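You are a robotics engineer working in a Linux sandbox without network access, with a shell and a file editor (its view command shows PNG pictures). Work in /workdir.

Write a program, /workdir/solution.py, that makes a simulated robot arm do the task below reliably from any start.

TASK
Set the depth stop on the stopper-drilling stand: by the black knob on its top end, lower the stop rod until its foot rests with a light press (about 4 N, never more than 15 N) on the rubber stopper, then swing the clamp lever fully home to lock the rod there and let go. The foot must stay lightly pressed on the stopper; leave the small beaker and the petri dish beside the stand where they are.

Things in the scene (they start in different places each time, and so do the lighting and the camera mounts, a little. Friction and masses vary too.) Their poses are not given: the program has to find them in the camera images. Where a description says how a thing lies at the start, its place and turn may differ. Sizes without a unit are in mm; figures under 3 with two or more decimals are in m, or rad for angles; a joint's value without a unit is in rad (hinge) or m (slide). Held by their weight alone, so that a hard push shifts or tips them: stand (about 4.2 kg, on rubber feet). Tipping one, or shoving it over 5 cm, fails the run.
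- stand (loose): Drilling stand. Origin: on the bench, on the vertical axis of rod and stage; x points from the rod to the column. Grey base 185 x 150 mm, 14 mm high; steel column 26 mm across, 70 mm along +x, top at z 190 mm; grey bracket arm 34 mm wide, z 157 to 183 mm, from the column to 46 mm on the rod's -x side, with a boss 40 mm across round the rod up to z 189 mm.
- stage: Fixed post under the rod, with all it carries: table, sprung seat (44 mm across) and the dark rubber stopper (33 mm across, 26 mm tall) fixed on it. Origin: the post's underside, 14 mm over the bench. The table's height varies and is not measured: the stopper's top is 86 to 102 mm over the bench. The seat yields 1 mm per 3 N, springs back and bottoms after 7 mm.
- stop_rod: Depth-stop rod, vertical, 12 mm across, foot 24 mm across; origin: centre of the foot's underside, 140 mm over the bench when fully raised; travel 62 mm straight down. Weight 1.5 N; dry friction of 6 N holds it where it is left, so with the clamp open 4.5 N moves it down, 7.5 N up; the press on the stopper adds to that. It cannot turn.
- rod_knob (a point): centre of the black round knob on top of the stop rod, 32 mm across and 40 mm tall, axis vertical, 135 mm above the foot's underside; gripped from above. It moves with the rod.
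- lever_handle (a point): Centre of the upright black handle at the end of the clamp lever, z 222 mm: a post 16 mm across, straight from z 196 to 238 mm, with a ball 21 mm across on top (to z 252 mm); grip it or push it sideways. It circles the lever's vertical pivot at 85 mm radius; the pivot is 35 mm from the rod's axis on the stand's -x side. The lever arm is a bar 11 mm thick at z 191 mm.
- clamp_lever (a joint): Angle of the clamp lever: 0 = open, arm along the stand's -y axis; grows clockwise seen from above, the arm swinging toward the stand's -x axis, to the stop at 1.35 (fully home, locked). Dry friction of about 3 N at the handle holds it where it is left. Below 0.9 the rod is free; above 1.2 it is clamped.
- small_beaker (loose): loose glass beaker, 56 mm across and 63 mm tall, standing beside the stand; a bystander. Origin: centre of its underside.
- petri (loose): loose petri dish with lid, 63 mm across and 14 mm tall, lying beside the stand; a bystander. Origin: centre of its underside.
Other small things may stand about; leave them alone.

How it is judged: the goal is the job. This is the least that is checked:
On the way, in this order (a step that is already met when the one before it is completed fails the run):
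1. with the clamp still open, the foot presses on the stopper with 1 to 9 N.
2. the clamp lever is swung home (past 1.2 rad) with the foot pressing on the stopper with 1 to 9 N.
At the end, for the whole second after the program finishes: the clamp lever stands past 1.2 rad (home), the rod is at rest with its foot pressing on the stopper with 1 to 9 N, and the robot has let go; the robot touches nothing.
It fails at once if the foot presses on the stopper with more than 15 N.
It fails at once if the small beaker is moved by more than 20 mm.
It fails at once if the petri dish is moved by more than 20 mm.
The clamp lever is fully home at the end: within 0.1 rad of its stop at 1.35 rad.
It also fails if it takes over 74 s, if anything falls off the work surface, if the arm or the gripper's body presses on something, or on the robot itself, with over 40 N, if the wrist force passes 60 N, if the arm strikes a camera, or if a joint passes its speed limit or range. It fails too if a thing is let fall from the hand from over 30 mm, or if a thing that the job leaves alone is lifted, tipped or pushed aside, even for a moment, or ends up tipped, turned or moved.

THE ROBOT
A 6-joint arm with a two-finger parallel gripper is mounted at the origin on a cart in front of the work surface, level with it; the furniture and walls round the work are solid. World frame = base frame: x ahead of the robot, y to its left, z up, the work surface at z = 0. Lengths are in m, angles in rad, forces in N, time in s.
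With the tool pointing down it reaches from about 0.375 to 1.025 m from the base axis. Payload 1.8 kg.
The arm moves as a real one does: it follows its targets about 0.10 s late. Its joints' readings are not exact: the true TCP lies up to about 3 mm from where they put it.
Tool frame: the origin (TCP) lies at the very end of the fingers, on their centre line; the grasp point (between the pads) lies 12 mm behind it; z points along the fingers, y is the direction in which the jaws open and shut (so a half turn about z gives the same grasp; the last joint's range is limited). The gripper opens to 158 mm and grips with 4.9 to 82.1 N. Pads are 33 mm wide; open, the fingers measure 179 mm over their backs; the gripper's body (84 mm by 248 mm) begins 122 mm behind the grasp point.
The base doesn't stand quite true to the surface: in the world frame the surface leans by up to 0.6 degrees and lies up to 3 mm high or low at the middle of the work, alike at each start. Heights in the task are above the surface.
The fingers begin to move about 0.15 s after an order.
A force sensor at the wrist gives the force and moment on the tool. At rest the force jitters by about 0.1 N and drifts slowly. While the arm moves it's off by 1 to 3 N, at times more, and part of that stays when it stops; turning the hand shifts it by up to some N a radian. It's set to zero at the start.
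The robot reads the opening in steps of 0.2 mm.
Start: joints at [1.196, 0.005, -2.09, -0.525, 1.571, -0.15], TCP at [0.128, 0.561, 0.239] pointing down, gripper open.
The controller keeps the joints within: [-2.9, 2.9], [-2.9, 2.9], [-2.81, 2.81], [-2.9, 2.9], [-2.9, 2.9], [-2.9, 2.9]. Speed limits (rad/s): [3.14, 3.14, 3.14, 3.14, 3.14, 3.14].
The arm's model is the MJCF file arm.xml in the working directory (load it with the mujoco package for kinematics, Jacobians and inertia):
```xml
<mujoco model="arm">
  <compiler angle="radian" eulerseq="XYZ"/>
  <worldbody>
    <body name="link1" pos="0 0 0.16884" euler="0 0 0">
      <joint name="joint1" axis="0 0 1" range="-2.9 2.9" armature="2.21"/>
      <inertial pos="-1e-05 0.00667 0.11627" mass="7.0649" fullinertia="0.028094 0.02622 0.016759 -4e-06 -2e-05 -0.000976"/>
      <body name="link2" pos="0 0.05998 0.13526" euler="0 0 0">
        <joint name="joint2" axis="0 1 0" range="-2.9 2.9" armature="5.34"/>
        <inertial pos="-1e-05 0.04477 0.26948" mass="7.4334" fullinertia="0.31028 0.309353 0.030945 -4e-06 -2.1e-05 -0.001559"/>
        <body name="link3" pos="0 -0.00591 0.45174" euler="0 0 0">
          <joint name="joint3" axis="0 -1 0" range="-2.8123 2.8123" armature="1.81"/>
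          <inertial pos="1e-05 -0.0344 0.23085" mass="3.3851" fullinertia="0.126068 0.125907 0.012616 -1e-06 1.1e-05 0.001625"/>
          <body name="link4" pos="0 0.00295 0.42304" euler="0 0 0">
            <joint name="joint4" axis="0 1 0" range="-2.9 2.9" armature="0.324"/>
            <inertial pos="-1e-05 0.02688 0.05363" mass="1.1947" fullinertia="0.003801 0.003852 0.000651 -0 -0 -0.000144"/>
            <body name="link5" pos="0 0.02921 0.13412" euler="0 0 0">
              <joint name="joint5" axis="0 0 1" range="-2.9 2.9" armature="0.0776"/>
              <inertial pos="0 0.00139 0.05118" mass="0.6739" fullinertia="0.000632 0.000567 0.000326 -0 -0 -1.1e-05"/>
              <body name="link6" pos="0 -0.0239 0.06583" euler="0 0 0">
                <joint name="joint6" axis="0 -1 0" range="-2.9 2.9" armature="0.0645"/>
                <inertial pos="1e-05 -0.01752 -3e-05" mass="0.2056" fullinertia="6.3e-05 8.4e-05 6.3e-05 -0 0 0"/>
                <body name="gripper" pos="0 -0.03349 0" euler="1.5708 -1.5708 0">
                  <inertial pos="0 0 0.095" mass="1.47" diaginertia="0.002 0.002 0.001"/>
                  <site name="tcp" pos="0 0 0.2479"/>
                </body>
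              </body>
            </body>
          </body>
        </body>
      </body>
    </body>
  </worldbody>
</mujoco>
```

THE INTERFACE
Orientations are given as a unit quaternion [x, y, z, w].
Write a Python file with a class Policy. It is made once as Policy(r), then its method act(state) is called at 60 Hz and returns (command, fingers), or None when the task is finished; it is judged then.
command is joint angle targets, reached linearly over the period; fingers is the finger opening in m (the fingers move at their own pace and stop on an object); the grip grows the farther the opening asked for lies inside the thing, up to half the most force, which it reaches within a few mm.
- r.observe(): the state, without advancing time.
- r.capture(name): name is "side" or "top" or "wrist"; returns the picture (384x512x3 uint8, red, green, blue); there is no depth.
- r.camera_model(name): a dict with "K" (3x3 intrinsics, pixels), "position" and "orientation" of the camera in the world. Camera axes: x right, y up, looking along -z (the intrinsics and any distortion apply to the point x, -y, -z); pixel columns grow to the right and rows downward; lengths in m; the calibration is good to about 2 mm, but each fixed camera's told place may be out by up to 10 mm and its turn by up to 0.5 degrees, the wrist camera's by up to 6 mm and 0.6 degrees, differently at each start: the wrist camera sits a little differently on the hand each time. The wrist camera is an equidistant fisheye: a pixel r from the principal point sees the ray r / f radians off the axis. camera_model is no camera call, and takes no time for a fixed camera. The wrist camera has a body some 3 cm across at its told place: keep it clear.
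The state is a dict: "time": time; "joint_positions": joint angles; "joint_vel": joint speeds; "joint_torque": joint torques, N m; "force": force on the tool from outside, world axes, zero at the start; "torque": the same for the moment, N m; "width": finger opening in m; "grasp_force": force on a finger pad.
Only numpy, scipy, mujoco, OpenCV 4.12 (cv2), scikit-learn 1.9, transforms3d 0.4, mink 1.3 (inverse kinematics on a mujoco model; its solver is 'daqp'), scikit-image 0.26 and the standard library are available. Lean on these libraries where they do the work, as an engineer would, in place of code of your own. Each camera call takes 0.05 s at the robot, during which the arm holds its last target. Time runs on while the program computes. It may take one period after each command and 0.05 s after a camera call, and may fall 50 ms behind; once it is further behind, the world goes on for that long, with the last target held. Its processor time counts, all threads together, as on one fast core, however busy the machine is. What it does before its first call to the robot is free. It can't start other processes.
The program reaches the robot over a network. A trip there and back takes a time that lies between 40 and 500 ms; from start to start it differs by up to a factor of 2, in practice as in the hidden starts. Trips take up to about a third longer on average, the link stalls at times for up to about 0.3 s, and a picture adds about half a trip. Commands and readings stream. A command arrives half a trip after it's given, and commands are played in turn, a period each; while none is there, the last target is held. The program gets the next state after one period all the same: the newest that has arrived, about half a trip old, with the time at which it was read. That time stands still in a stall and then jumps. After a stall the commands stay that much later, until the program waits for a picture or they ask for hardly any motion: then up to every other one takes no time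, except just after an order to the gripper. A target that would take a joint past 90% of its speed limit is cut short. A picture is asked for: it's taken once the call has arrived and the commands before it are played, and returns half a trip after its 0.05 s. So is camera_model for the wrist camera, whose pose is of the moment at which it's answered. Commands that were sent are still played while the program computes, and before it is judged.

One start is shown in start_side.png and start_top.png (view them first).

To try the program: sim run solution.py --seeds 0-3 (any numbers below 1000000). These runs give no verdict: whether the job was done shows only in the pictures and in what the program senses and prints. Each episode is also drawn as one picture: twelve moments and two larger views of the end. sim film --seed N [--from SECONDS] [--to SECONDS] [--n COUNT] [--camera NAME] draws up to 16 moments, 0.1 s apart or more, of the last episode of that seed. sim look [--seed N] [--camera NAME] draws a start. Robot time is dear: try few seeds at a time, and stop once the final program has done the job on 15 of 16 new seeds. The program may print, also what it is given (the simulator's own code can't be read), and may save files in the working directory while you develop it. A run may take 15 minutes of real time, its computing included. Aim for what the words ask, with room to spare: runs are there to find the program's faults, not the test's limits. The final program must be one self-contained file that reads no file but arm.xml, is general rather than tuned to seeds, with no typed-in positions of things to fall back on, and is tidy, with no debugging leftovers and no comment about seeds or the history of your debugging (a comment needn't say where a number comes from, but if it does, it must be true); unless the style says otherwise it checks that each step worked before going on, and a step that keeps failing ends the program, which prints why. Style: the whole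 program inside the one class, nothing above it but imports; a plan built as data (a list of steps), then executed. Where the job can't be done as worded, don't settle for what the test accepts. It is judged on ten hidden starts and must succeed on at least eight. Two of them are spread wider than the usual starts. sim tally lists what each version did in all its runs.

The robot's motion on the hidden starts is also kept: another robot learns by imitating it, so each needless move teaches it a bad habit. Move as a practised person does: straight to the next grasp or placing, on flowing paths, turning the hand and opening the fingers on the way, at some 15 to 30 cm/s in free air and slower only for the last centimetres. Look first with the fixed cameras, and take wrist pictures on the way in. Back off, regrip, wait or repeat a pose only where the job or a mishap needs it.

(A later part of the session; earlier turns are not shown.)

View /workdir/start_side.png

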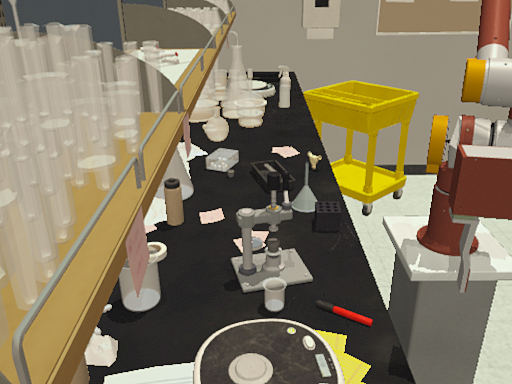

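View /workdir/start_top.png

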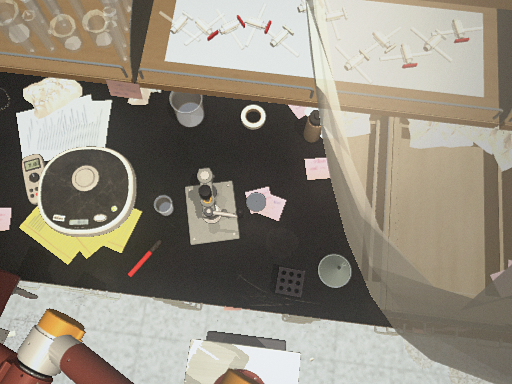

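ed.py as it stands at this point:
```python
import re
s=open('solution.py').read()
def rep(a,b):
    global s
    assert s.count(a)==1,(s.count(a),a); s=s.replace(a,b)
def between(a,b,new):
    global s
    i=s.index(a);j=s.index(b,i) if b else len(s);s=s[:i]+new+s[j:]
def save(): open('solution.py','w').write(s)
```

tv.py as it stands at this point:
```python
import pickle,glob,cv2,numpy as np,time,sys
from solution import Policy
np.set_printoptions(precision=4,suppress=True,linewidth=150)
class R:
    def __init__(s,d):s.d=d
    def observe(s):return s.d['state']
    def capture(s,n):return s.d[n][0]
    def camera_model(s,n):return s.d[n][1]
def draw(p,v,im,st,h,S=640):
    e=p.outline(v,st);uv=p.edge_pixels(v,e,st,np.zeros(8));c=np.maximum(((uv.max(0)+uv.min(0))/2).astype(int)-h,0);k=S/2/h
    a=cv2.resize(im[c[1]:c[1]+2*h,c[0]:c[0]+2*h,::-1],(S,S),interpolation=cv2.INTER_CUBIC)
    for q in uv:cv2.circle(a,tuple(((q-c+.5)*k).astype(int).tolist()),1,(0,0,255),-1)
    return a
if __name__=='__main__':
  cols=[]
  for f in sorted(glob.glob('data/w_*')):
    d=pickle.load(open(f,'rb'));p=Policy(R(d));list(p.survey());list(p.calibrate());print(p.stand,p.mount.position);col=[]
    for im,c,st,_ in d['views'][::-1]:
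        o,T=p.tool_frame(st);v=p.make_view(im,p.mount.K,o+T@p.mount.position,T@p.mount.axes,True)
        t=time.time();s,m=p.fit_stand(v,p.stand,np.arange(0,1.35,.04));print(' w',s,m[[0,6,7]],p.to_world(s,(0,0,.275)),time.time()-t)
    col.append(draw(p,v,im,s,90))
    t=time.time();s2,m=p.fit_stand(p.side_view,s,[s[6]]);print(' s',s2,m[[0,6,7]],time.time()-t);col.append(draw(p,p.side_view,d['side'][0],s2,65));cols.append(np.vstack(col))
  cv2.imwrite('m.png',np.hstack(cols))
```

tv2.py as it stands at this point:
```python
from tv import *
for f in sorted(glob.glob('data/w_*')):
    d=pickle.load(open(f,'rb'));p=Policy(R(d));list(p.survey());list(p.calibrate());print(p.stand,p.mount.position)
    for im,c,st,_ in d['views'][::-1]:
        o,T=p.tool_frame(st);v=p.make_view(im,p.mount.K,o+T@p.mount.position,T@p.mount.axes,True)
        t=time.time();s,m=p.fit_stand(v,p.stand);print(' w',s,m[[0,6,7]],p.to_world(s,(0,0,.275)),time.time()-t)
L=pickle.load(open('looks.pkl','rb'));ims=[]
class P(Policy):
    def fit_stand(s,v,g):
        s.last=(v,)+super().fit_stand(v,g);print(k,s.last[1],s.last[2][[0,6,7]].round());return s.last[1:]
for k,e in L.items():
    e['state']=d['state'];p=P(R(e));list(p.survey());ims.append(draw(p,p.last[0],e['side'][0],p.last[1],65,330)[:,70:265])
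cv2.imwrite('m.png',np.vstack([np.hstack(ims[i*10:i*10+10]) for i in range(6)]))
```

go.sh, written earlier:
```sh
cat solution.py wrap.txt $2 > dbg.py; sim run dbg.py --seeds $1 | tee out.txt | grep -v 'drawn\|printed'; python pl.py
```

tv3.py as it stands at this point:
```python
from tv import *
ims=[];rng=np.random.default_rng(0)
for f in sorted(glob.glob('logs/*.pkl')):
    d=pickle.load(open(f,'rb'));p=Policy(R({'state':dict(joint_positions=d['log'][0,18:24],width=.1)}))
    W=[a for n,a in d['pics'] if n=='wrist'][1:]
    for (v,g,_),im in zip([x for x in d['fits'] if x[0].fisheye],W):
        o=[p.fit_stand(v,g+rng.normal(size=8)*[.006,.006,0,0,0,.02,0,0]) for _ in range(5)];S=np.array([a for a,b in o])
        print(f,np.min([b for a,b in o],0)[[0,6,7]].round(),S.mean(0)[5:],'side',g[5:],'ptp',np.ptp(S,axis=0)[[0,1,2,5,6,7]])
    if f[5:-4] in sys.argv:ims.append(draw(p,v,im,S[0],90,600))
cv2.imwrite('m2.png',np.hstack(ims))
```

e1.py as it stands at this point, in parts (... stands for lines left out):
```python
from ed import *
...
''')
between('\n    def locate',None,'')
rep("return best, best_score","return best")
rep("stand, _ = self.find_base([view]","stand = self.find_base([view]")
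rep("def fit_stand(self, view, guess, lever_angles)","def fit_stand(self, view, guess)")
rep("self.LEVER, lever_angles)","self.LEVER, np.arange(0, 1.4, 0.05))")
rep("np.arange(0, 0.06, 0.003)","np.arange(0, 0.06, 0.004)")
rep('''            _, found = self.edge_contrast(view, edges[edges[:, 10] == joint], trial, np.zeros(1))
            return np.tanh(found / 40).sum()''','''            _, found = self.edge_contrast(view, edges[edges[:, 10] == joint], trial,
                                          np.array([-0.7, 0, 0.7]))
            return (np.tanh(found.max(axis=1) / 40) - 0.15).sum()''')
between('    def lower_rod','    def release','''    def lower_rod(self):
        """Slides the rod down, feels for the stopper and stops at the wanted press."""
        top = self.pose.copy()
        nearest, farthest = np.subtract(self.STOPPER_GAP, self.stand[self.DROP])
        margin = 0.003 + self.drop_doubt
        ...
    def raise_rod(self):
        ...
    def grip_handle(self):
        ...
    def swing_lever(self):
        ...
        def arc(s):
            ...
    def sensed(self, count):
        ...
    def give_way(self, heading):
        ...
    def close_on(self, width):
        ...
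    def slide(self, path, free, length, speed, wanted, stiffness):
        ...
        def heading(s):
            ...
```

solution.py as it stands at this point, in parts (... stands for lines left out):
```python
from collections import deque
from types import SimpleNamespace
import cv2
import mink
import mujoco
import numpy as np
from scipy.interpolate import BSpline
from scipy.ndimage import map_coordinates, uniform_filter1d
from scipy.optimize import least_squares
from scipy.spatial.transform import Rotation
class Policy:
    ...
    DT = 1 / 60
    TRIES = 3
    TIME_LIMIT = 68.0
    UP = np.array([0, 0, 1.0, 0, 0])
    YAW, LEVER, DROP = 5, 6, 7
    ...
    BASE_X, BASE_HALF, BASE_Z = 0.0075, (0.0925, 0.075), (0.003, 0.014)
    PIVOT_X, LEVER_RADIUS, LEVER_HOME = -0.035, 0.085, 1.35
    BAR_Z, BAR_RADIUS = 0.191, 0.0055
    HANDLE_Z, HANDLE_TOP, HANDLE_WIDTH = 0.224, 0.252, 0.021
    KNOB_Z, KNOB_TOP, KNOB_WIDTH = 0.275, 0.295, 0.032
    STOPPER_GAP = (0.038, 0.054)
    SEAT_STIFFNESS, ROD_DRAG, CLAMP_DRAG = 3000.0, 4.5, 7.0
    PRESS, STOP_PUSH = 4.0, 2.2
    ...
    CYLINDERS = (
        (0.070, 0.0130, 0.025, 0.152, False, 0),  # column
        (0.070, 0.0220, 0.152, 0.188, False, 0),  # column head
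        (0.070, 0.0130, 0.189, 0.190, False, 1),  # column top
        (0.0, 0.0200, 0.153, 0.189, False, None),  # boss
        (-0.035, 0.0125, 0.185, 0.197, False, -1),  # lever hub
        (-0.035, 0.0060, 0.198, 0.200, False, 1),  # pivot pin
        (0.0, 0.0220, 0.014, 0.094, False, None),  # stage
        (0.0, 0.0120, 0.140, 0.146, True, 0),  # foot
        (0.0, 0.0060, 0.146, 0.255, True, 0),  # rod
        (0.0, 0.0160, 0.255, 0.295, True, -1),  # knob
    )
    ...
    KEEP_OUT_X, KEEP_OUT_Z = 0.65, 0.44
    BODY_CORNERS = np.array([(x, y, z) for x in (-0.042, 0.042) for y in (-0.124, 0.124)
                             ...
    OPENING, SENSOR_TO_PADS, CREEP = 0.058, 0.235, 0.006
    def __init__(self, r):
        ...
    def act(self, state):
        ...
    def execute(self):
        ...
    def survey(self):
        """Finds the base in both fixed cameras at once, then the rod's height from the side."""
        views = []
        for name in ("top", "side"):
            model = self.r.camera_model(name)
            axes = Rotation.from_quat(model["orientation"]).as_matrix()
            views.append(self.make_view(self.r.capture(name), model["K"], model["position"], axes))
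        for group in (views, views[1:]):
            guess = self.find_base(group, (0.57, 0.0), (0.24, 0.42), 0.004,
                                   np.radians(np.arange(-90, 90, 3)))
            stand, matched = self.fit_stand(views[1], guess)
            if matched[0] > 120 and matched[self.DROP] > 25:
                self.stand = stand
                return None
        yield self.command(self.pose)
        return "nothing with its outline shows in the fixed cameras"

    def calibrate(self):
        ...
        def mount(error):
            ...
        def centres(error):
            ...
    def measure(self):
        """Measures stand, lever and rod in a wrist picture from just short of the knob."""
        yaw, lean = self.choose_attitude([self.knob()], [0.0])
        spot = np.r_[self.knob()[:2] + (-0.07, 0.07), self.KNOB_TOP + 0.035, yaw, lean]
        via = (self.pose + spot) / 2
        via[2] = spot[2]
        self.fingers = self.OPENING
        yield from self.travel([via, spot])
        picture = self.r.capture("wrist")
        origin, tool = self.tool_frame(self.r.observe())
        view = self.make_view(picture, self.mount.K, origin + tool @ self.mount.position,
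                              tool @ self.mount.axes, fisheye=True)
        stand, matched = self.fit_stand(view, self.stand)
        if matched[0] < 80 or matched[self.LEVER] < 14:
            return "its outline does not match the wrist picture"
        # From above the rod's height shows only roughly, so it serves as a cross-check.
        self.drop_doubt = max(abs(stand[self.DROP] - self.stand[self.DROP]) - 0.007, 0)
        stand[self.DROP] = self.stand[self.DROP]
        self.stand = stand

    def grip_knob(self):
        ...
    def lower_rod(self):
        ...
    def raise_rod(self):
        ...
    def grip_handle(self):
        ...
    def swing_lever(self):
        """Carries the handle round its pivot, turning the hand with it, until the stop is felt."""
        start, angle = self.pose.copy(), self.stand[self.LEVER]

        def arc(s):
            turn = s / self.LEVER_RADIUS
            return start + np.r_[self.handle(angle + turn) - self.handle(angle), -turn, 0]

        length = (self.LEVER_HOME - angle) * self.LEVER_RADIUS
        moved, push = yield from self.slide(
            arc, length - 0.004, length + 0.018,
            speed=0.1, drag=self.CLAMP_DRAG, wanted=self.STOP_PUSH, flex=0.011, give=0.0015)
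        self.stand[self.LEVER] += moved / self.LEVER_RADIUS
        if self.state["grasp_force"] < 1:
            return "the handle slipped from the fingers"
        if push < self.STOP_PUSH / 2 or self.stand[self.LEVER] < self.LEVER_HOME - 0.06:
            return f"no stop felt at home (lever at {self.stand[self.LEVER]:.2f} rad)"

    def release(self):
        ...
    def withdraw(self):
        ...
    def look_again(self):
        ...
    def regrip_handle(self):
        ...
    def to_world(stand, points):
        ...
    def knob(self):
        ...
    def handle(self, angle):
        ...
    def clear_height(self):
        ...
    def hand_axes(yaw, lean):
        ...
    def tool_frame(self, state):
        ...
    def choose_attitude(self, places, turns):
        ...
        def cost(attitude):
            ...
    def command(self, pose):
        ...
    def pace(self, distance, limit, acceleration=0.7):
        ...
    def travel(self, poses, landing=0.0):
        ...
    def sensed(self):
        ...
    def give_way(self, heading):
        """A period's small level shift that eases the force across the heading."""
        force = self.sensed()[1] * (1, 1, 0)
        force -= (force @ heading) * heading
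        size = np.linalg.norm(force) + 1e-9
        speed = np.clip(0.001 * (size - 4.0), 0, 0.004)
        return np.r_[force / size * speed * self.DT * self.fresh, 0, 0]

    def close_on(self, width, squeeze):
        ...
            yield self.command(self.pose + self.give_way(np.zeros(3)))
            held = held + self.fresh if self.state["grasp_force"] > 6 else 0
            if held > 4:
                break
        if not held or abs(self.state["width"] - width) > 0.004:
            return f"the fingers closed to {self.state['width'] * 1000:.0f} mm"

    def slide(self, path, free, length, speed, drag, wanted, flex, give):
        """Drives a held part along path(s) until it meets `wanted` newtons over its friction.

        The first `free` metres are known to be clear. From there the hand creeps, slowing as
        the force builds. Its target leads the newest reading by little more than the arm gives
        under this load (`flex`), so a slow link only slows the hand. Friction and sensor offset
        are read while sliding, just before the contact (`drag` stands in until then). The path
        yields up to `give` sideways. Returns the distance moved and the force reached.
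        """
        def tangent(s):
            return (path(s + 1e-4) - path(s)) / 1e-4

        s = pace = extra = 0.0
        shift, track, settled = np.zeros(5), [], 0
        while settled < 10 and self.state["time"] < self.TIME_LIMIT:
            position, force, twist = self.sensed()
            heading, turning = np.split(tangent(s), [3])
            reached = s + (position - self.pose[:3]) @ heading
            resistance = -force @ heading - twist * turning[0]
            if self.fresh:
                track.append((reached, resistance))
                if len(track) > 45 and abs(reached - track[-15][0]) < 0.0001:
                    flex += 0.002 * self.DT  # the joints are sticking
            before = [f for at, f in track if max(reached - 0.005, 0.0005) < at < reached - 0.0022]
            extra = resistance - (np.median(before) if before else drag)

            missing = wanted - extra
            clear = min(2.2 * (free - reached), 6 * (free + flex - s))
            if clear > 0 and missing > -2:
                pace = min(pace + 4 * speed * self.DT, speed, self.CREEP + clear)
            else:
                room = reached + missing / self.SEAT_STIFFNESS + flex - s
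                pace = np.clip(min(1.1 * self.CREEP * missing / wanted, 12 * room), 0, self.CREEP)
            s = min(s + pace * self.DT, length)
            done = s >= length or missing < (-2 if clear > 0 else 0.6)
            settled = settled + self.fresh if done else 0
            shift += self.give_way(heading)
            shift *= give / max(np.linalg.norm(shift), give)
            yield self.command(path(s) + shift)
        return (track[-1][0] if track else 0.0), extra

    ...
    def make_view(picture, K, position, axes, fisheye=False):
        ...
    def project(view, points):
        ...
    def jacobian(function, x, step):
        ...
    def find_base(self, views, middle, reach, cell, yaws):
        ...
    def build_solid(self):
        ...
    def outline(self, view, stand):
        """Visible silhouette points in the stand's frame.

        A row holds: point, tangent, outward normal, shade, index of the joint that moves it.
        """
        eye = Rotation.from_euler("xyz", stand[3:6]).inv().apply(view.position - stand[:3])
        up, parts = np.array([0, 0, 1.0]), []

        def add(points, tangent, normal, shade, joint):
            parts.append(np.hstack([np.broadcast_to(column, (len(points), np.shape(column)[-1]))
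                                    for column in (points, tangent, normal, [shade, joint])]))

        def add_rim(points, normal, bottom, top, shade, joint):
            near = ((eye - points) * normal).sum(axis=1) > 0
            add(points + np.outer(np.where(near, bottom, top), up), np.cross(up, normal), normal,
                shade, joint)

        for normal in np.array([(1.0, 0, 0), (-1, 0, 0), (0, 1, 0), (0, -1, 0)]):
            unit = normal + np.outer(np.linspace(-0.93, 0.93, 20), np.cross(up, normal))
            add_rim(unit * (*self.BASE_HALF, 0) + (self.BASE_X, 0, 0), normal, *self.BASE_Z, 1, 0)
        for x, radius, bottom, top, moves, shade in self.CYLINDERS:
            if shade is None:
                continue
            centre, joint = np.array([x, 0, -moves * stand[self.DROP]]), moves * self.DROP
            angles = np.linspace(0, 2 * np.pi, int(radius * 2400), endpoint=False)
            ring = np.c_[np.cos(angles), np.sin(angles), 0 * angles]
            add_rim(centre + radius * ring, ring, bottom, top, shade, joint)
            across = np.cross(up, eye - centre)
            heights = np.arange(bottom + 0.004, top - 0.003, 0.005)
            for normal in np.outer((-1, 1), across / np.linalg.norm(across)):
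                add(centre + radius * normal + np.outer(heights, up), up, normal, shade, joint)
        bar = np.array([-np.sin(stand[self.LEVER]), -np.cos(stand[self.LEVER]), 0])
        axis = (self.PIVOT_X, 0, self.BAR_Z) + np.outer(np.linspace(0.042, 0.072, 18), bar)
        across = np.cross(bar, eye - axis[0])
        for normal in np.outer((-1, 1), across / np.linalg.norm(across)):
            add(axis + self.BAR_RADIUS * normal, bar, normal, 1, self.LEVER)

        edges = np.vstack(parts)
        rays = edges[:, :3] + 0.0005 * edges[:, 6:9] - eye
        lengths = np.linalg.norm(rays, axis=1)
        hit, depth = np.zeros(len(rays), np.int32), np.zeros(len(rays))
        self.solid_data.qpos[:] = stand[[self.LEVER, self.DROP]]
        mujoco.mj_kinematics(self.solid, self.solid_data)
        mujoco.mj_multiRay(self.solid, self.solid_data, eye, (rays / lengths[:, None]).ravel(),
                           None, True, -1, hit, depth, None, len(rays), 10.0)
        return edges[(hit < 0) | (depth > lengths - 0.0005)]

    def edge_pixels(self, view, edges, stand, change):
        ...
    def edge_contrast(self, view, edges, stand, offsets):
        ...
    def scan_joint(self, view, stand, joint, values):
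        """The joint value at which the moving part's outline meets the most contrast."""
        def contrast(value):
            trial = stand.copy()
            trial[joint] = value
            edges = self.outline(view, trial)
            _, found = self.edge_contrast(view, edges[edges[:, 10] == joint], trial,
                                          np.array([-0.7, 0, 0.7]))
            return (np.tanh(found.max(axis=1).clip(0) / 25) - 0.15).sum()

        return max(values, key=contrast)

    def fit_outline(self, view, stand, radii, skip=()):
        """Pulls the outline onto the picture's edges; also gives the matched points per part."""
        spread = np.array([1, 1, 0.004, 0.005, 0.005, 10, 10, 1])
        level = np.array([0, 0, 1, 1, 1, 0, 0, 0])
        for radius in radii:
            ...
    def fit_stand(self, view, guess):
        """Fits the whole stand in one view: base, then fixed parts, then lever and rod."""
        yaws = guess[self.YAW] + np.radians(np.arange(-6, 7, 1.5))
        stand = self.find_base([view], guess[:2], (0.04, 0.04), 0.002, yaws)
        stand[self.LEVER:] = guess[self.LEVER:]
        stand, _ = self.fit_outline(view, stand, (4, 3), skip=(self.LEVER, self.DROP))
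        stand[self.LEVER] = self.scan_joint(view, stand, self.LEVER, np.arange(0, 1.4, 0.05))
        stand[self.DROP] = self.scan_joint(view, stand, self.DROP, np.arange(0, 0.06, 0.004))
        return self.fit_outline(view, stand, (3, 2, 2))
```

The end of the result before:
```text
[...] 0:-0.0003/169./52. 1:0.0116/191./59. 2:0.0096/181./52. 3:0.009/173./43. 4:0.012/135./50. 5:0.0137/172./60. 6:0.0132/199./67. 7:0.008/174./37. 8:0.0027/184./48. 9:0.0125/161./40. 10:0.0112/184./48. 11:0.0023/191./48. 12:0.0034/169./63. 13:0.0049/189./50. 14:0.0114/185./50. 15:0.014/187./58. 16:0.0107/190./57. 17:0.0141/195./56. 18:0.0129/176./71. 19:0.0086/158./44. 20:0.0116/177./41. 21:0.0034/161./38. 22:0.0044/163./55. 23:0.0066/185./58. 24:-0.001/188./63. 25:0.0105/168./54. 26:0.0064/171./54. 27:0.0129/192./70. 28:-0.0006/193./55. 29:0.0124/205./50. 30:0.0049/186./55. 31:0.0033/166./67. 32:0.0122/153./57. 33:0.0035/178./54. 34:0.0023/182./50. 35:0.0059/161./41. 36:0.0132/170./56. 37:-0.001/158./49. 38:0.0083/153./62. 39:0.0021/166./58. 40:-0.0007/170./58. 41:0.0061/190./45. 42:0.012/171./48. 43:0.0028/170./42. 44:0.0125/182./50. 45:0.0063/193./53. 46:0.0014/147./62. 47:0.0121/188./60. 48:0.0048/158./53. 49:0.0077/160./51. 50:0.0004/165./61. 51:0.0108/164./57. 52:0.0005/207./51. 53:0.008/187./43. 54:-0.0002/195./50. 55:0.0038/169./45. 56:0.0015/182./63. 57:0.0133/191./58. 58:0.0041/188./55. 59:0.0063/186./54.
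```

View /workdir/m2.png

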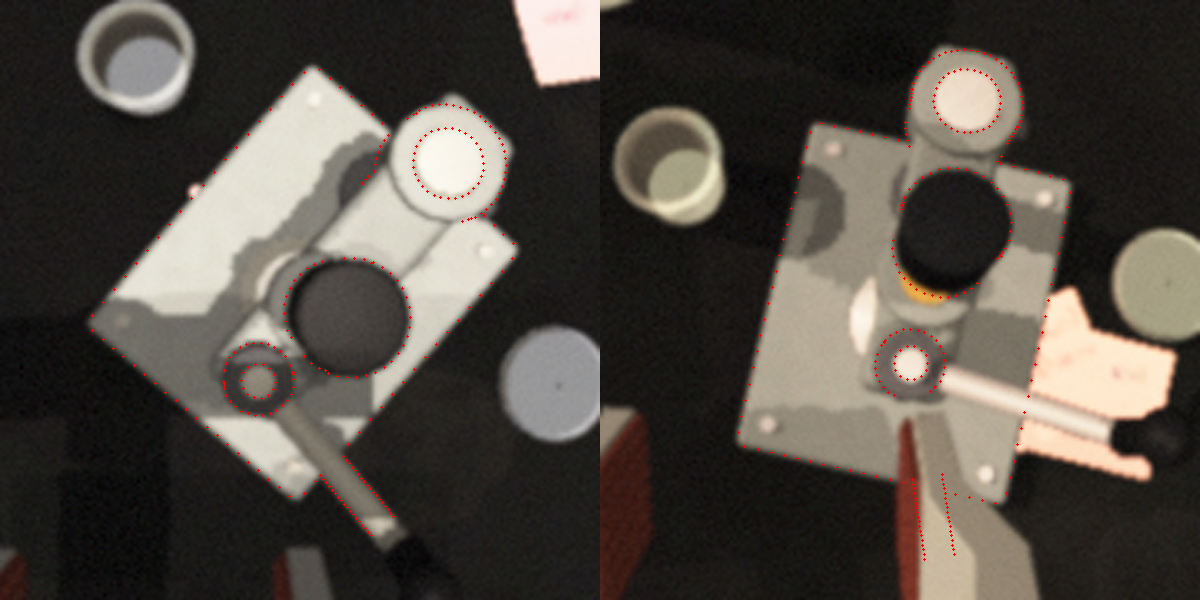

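```bash
cd /workdir; cat > e6.py <<'E'
from ed import *
rep("np.linspace(0.042, 0.072, 18)","np.linspace(0.03, 0.072, 18)")
rep("bar, normal, 1, self.LEVER","bar, normal, 0, self.LEVER")
between("        yaw, lean = self.choose_attitude([self.knob()], [0.0])","        via =",'''        x, y, _ = self.knob()
        spot = np.array([min(x - 0.075, self.KEEP_OUT_X - 0.1), y + 0.07, self.KNOB_TOP + 0.035, 0, 0])
''')
save()
E
python e6.py; cat > tv4.py <<'E'
from tv import *
L=pickle.load(open('looks.pkl','rb'));st={'joint_positions':np.array([1.196,.005,-2.09,-.525,1.571,-.15]),'width':.1}
def cs(p,v,s,j,vals):
    out=[]
    for x in vals:
        t=s.copy();t[j]=x;e=p.outline(v,t);e=e[e[:,10]==j];out.append((e,p.edge_contrast(v,e,t,np.array([-.7,0,.7]))[1]))
    return out
class P(Policy):
    def scan_joint(s,v,t,j,vals):
        s.at=getattr(s,'at',{});s.at[j]=(v,t.copy());return super().scan_joint(v,t,j,vals)
V=np.arange(0,.06,.002);res={}
rim=lambda e:abs(e[:,5])<.5
var={'cur':lambda e,c:(np.tanh(c.max(1).clip(0)/25)-.15).sum(),'mid':lambda e,c:(np.tanh(c[:,1]/40)-.15).sum(),'mid15':lambda e,c:(np.tanh(c[:,1]/15)-.3).sum(),
'rim40':lambda e,c:(np.tanh(c[rim(e),1]/40)-.15).sum(),'rim15':lambda e,c:(np.tanh(c[rim(e),1]/15)-.4).sum(),'rim25':lambda e,c:(np.tanh(c[rim(e),1]/25)-.5).sum(),'all25':lambda e,c:(np.tanh(c[:,1]/25)-.5).sum(),'all12':lambda e,c:(np.tanh(c[:,1]/12)-.7).sum(),'all25b':lambda e,c:(np.tanh(c[:,1]/25)-.65).sum()}
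for k,e in L.items():
    e['state']=st;p=P(R(e));list(p.survey());true=0 if k==20 else p.stand[7];C=cs(p,*p.at[7],7,V)
    for n,f in var.items():
        S=np.array([f(*x) for x in C]);ok=abs(V-true)<.004;res.setdefault(n,[]).append((round(S[ok].max()-S[abs(V-true)>.006].max(),1),k))
for n in res:print(n,[(round(float(a),1),b) for a,b in sorted(res[n])[:6]],np.median([a for a,b in res[n]]))
V=np.arange(0,1.4,.04)
for f in sorted(glob.glob('logs/*.pkl')):
    d=pickle.load(open(f,'rb'));v,g,_=d['fits'][1];s,m=p.fit_stand(v,g);true=d['fits'][-1][2][6];C=cs(p,*p.at[6],6,V);o=[]
    def two(e,c):
        a=np.tanh(c.max(1)/25);sd=e[:,6:9]@e[0,6:9]>0;return 2*min(a[sd].sum(),a[~sd].sum())
    for fn in(var['cur'],var['all25'],var['all12'],two):
        S=np.array([fn(*x) for x in C]);o.append(S[abs(V-true)<.04].max()-S[abs(V-true)>.08].max())
    print(f,s[6].round(3),m[6].round(),np.round(o,1))
E
python tv4.py
```

```text
cur [(-9.7, 54), (-4.7, 20), (-1.1, 28), (-0.1, 43), (0.3, 37), (0.5, 55)] 5.95
mid [(5.8, 7), (6.0, 21), (6.2, 8), (6.2, 12), (7.0, 28), (7.2, 19)] 12.649999999999999
mid15 [(-1.5, 54), (1.9, 28), (4.0, 21), (4.2, 4), (4.6, 43), (5.3, 7)] 11.85
rim40 [(1.5, 20), (2.4, 8), (2.4, 21), (3.1, 55), (3.5, 12), (3.6, 28)] 9.2
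rim15 [(-1.4, 54), (-0.5, 28), (0.5, 21), (0.7, 20), (1.2, 16), (2.3, 15)] 8.25
rim25 [(0.3, 16), (1.3, 37), (1.9, 24), (2.2, 21), (2.4, 5), (2.5, 19)] 8.25
all25 [(4.3, 7), (5.8, 19), (7.3, 4), (7.7, 21), (8.2, 54), (8.6, 28)] 13.4
all12 [(-0.8, 54), (2.4, 4), (2.4, 7), (2.5, 28), (3.0, 19), (3.4, 16)] 10.7
all25b [(3.3, 7), (4.9, 19), (7.0, 41), (7.3, 4), (8.4, 26), (9.2, 21)] 13.149999999999999
logs/3935.pkl 0.061 23.0 [ 8.   8.1  9.2 13.2]
logs/3939.pkl 0.101 25.0 [11.5 11.6 11.1 15.8]
logs/3984.pkl 0.131 34.0 [16.3 17.6 16.4 22.6]
logs/4048.pkl 0.227 34.0 [10.7 12.7  8.9 18.9]
logs/4051.pkl 0.043 29.0 [14.4 14.5 13.  23.7]
logs/4112.pkl 1.373 14.0 [ 1.1 -0.2  2.4  4.2]
logs/783349.pkl 0.157 30.0 [12.9 14.1 12.6 10. ]
logs/796995.pkl 0.131 34.0 [16.3 17.6 16.4 22.6]
logs/822482.pkl 1.373 14.0 [ 1.1 -0.2  2.4  4.2]
```

```bash
cd /workdir; cat > e7.py <<'E'
from ed import *
between("            _, found = self.edge_contrast","\n        return max(values",'''            _, found = self.edge_contrast(view, edges[edges[:, 10] == joint], trial, np.zeros(1))
            return (np.tanh(found / 25) - 0.5).sum()
''')
between("        stand[self.LEVER] = self.scan_joint","        return self.fit_outline(view, stand, (3",'''        for joint, values, reach in ((self.LEVER, np.arange(0, 1.38, 0.02), 0.6),
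                                     (self.DROP, np.arange(0, 0.063, 0.002), 0.035)):
            near = values[np.abs(values - guess[joint]) < reach]
            stand[joint] = self.scan_joint(view, stand, joint, near)
''')
rep('''                self.stand = stand
                return None''','''                stand[self.LEVER] = 0.0  # often hidden from the side; left to the wrist camera
                self.stand = stand
                return None''')
rep("matched[0] > 120 and","matched[0] > 110 and")
rep("matched[self.LEVER] < 14","matched[self.LEVER] < 12")
save()
E
python e7.py; python tv3.py 783349 822482; python tv2.py | tail -60 | tr -d '[]' | awk '{printf "%s:%s ",$1,$9}'; sh go.sh 7,23,20,4
```

View /workdir/m.png

```text
logs/3935.pkl [131.   3.  39.] [0.8615 0.5014 0.0132] side [0.8598 1.0424 0.0074] ptp [0.     0.     0.0001 0.0003 0.0027 0.0003]
logs/3939.pkl [129.  25.  39.] [0.206  0.1012 0.0151] side [0.1927 0.0829 0.0116] ptp [0.     0.     0.0001 0.0002 0.0013 0.0001]
logs/3984.pkl [125.  33.  17.] [-0.4888  0.1307  0.0122] side [-0.4858  0.1468  0.0096] ptp [0.     0.     0.0001 0.0004 0.0007 0.0004]
logs/4048.pkl [125.  34.  26.] [0.0913 0.2266 0.0042] side [0.104  0.2256 0.0003] ptp [0.     0.     0.0001 0.0003 0.0005 0.0001]
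logs/4051.pkl [141.  29.  28.] [0.0702 0.0426 0.0156] side [0.0706 0.0511 0.0104] ptp [0.     0.     0.0001 0.0003 0.0003 0.0002]
logs/4112.pkl [146.  19.  29.] [-0.219   0.0989  0.0107] side [-0.2116  0.0785  0.0066] ptp [0.     0.     0.0001 0.0001 0.0004 0.0001]
logs/783349.pkl [138.  30.  37.] [-0.7178  0.1575  0.0082] side [-0.6905  0.1231  0.0079] ptp [0.     0.     0.     0.0003 0.0003 0.0001]
logs/783349.pkl [135.  29.  39.] [-0.7127  0.1562  0.0078] side [-0.6957  0.1702  0.0065] ptp [0.     0.     0.0001 0.0004 0.0007 0.0001]
logs/783349.pkl [134.  31.  37.] [-0.7144  0.1572  0.0087] side [-0.7019  0.1556  0.0064] ptp [0.     0.     0.0001 0.0003 0.0003 0.0001]
logs/796995.pkl [126.  33.  17.] [-0.4887  0.1308  0.012 ] side [-0.4858  0.1468  0.0096] ptp [0.     0.     0.0001 0.0004 0.0004 0.0007]
logs/822482.pkl [147.  18.  29.] [-0.219   0.0988  0.0107] side [-0.2116  0.0785  0.0066] ptp [0.     0.     0.0001 0.0003 0.001  0.0001]
0:-0.0003 1:0.0116 2:0.0097 3:0.009 4:0.0121 5:0.0137 6:0.0133 7:0.0079 8:0.0027 9:0.0123 10:0.0111 11:0.0024 12:0.0034 13:0.004 14:0.0115 15:0.014 16:0.0107 17:0.014 18:0.0129 19:0.0085 20:0.0002 21:0.0032 22:0.0045 23:0.0066 24:-0.0012 25:0.0105 26:0.0059 27:0.0129 28:-0.0006 29:0.0125 30:0.0048 31:0.0034 32:0.0122 33:0.0035 34:0.0022 35:0.0058 36:0.0132 37:-0.0011 38:0.0083 39:0.0022 40:-0.0007 41:0.0061 42:0.0119 43:0.0027 44:0.0124 45:0.0063 46:0.0013 47:0.0121 48:0.0048 49:0.0077 50:0.0005 51:0.0109 52:0.0005 53:0.008 54:-0.0002 55:0.0034 56:0.0017 57:0.0134 58:0.0041 59:0.0065 seed 7: ran (18.16 s, 0.23 s of it while the program computed)
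  peaks (forces smoothed over 0.04 s; joint_speed as a share of its limit): {'wrist_N': 35.35, 'joint_speed': 0.48}
    fit [0.548, -0.0149, -0.0054, 0.004, 0.001, -0.6902, 0.1232, 0.008] [175.  32.  37.]
    fit [0.5442, 0.001, -0.0016, 0.0049, 0.0005, -0.7173, 0.1566, 0.0091] [141.  30.  38.]
    slide 3.91N t 5.9-9.9 att [0. 0.] drop 0.0528 lever 0.157 w 0.0313 41
    slide 5.87N t 13.4-15.6 att [0. 0.] drop 0.0516 lever 1.375 w 0.0193 23
    Depth stop set and locked.
    logs/783349.pkl
seed 23: ran (18.23 s, 0.22 s of it while the program computed)
  peaks (forces smoothed over 0.04 s; joint_speed as a share of its limit): {'wrist_N': 14.64, 'joint_speed': 0.5}
    fit [0.6118, 0.0724, -0.0036, 0.0032, -0.0024, -0.2114, 0.08, 0.0066] [185.  36.  65.]
    fit [0.6078, 0.0829, 0.0004, 0.008, -0.0036, -0.2196, 0.0925, 0.0099] [151.  31.  26.]
    slide 4.20N t 5.6-10.4 att [0.   0.24] drop 0.0546 lever 0.092 w 0.0313 41
    slide 3.76N t 13.3-15.9 att [0. 0.] drop 0.0536 lever 1.377 w 0.0195 20
    Depth stop set and locked.
    logs/822482.pkl
seed 20: ran (17.52 s, 0.21 s of it while the program computed)
  peaks (forces smoothed over 0.04 s; joint_speed as a share of its limit): {'wrist_N': 10.77, 'joint_speed': 0.41}
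    fit [0.4883, -0.0284, 0.0031, 0.003, -0.0071, 0.0877, 0.0316, 0.0001] [176.  36.  47.]
    fit [0.4769, -0.0215, -0.0012, 0.0068, -0.0029, 0.0892, 0.0275, 0.005] [125.  33.  18.]
    slide 4.45N t 5.8-9.5 att [0. 0.] drop 0.0497 lever 0.028 w 0.0313 41
    slide 2.30N t 12.4-15.2 att [0. 0.] drop 0.0488 lever 1.381 w 0.0195 21
    Depth stop set and locked.
    logs/808907.pkl
seed 4: ran (17.97 s, 0.23 s of it while the program computed)
  peaks (forces smoothed over 0.04 s; joint_speed as a share of its limit): {'wrist_N': 20.72, 'joint_speed': 0.46}
    fit [0.5872, -0.0649, -0.006, 0.0035, 0.002, -0.5028, 0.2384, 0.0114] [123.  34.  52.]
    fit [0.5841, -0.0639, -0.0028, 0.009, 0.0001, -0.5158, 0.2988, 0.0148] [127.  31.  30.]
    slide 4.17N t 6.5-10.2 att [0.   0.12] drop 0.0488 lever 0.299 w 0.0313 41
    slide 3.99N t 13.2-15.6 att [0. 0.] drop 0.0475 lever 1.369 w 0.0193 14
    Depth stop set and locked.
    logs/819366.pkl
4 run
```

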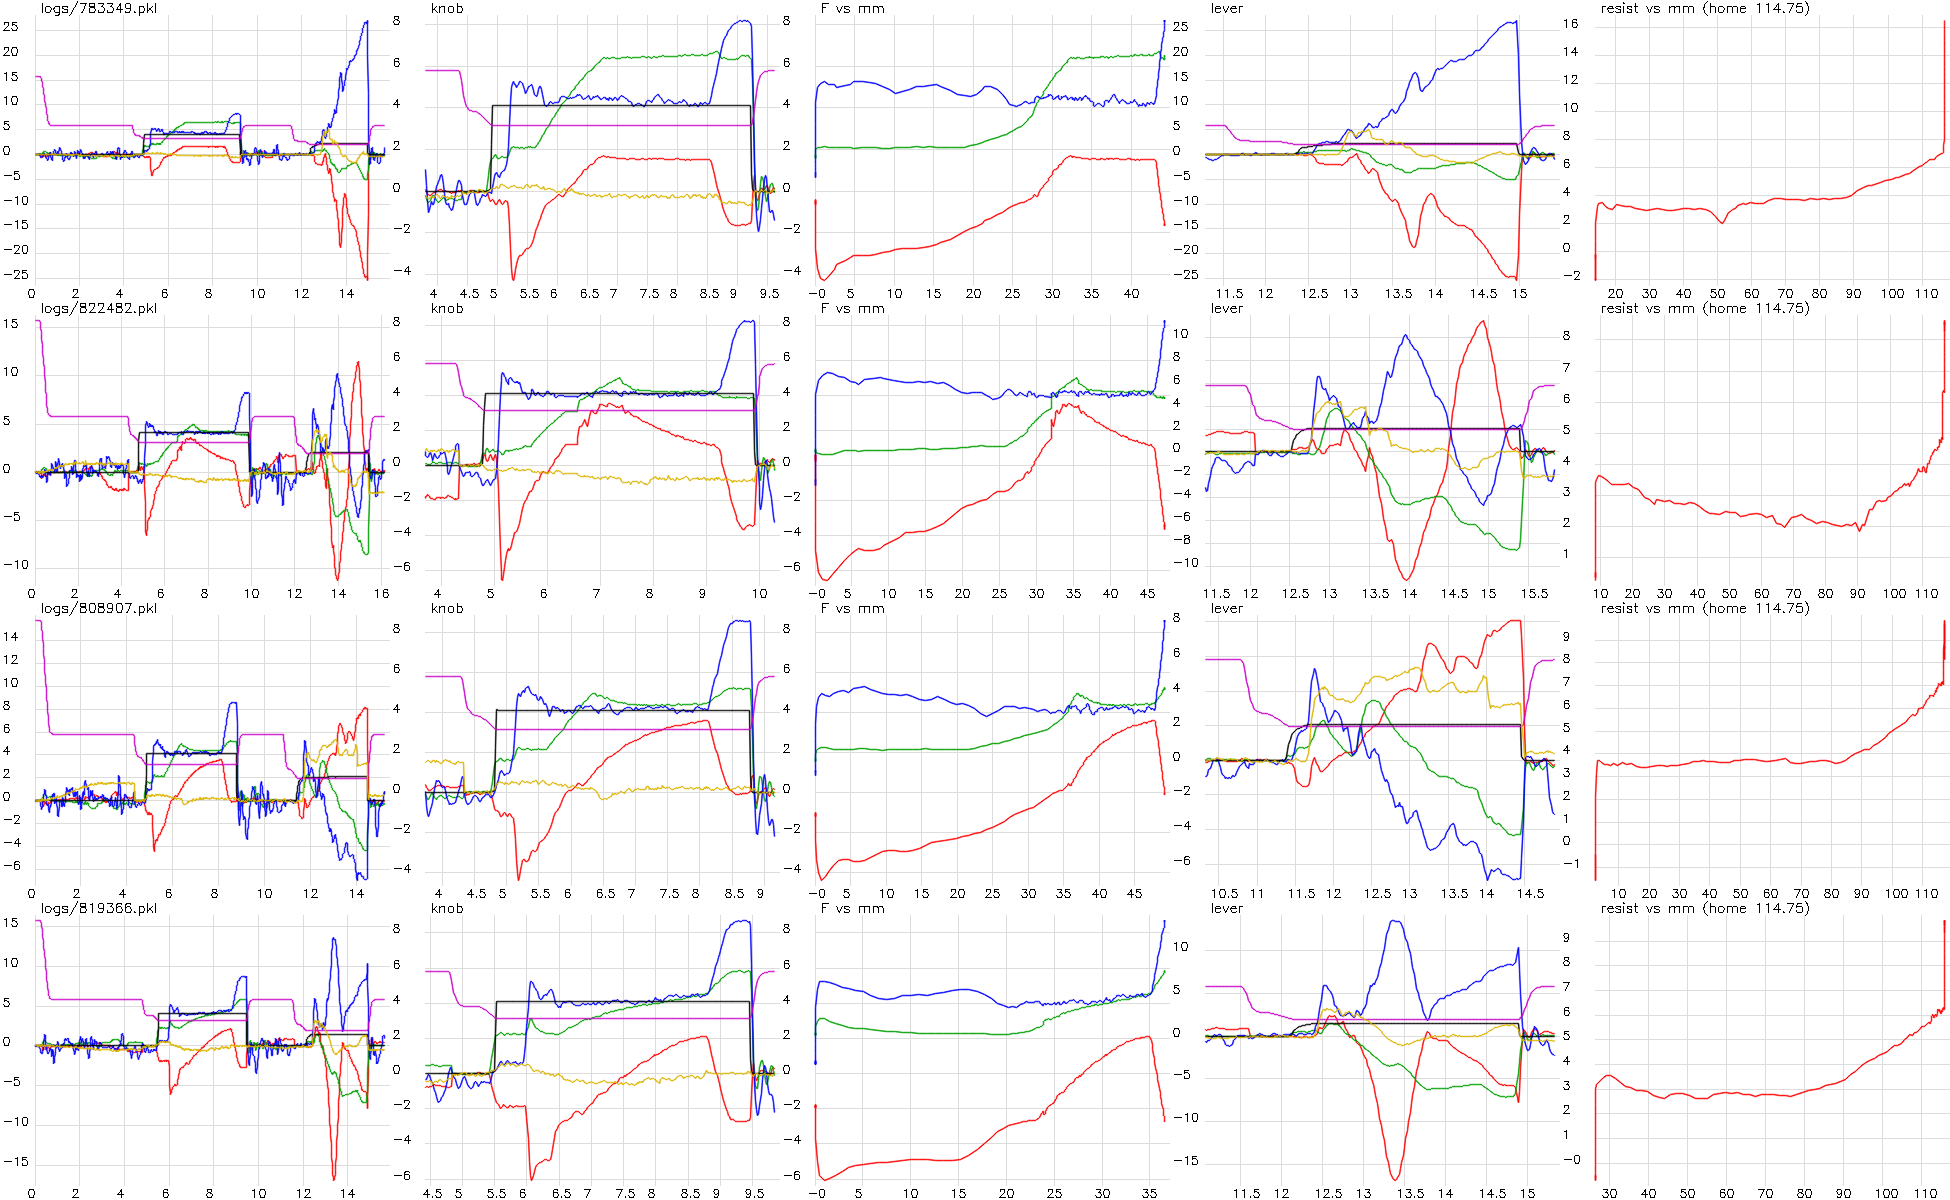

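```bash
cd /workdir; cat > e8.py <<'E'
from ed import *
rep('''        length = (self.LEVER_HOME''','''        def preload(s):
            """The arm is soft across its own plane: lean that way as the clamp tightens."""
            x, y = arc(s)[:2]
            across = np.array([-y, x, 0, 0, 0]) / np.hypot(x, y)
            share = (arc(s + 0.001) - arc(s)) @ across / 0.001
            ramp = np.interp(angle + s / self.LEVER_RADIUS, (0.5, self.LEVER_HOME), (0, 0.005))
            return across * share * min(ramp, s)

        length = (self.LEVER_HOME''')
rep("arc, length - 0.004, length + 0.018,","arc, length - 0.004, length + 0.015, preload=preload,")
rep("flex=0.011, give=0.0015)","flex=0.007, give=0.005)")
rep("wanted, flex, give):","wanted, flex, give, preload=lambda s: 0):")
rep("(position - self.pose[:3]) @ heading","(position - path(s)[:3]) @ heading")
rep("self.command(path(s) + shift)","self.command(path(s) + preload(s) + shift)")
rep("small level shift","small shift")
rep("self.sensed()[1] * (1, 1, 0)","self.sensed()[1]")
rep("np.clip(0.001 * (size - 4.0), 0, 0.004)","np.clip(0.0005 * (size - 5.0), 0, 0.007)")
save()
E
python e8.py; sh go.sh 7,58,23,14
```

View /workdir/m.png

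```text
seed 7: ran (19.24 s, 0.23 s of it while the program computed)
  peaks (forces smoothed over 0.04 s; joint_speed as a share of its limit): {'wrist_N': 23.56, 'joint_speed': 0.46}
    fit [0.548, -0.0149, -0.0054, 0.004, 0.001, -0.6902, 0.1232, 0.008] [175.  32.  37.]
    fit [0.5442, 0.001, -0.0016, 0.0049, 0.0005, -0.7173, 0.1566, 0.0091] [141.  30.  38.]
    slide 4.01N t 5.9-9.9 att [0. 0.] drop 0.0528 lever 0.157 w 0.0313 41
    slide 4.39N t 13.4-16.7 att [0. 0.] drop 0.0491 lever 1.372 w 0.0193 23
    Depth stop set and locked.
    logs/783349.pkl
seed 58: ran (15.3 s, 0.38 s of it while the program computed)
  peaks (forces smoothed over 0.04 s; joint_speed as a share of its limit): {'wrist_N': 20.04, 'joint_speed': 0.47}
    fit [0.5461, 0.0198, -0.0028, -0.0011, -0.0033, 1.0835, 0.5388, 0.0025] [130.  14.  15.]
    fit [0.5236, 0.1241, -0.0028, 0.0068, -0.0022, -0.6524, 0.046, 0.0053] [194.  27.  60.]
    fit [0.5169, 0.1209, -0.0015, 0.0089, -0.0011, -0.6499, 0.0833, 0.009] [137.  31.  23.]
    slide 3.75N t 5.4-7.3 att [0. 0.] drop 0.0394 lever 0.083 w 0.0313 41
    slide 5.12N t 10.1-13.0 att [0. 0.] drop 0.0351 lever 1.363 w 0.0193 14
    Depth stop set and locked.
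    logs/811564.pkl
seed 23: ran (18.52 s, 0.22 s of it while the program computed)
  peaks (forces smoothed over 0.04 s; joint_speed as a share of its limit): {'wrist_N': 14.34, 'joint_speed': 0.45}
    fit [0.6118, 0.0724, -0.0036, 0.0032, -0.0024, -0.2114, 0.08, 0.0066] [185.  36.  65.]
    fit [0.6078, 0.0829, 0.0004, 0.008, -0.0036, -0.2196, 0.0925, 0.0099] [151.  31.  26.]
    slide 4.17N t 5.6-10.7 att [0.   0.24] drop 0.0546 lever 0.092 w 0.0313 41
    slide 4.43N t 13.6-16.2 att [0. 0.] drop 0.0536 lever 1.374 w 0.0195 20
    Depth stop set and locked.
    logs/822482.pkl
seed 14: ran (15.95 s, 0.23 s of it while the program computed)
  peaks (forces smoothed over 0.04 s; joint_speed as a share of its limit): {'wrist_N': 9.35, 'joint_speed': 0.39}
    fit [0.5594, -0.0206, -0.0028, 0.002, -0.0082, 0.798, 0.1415, 0.0112] [203.  21.  53.]
    fit [0.5512, -0.0111, -0.0026, 0.0005, -0.0142, 0.7923, 0.1407, 0.0114] [97. 32. 32.]
    slide 4.22N t 5.7-8.4 att [0. 0.] drop 0.0454 lever 0.141 w 0.0313 41
    slide 2.93N t 11.3-13.6 att [0.   0.12] drop 0.0452 lever 1.371 w 0.0193 15
    Depth stop set and locked.
    logs/759934.pkl
4 run
```

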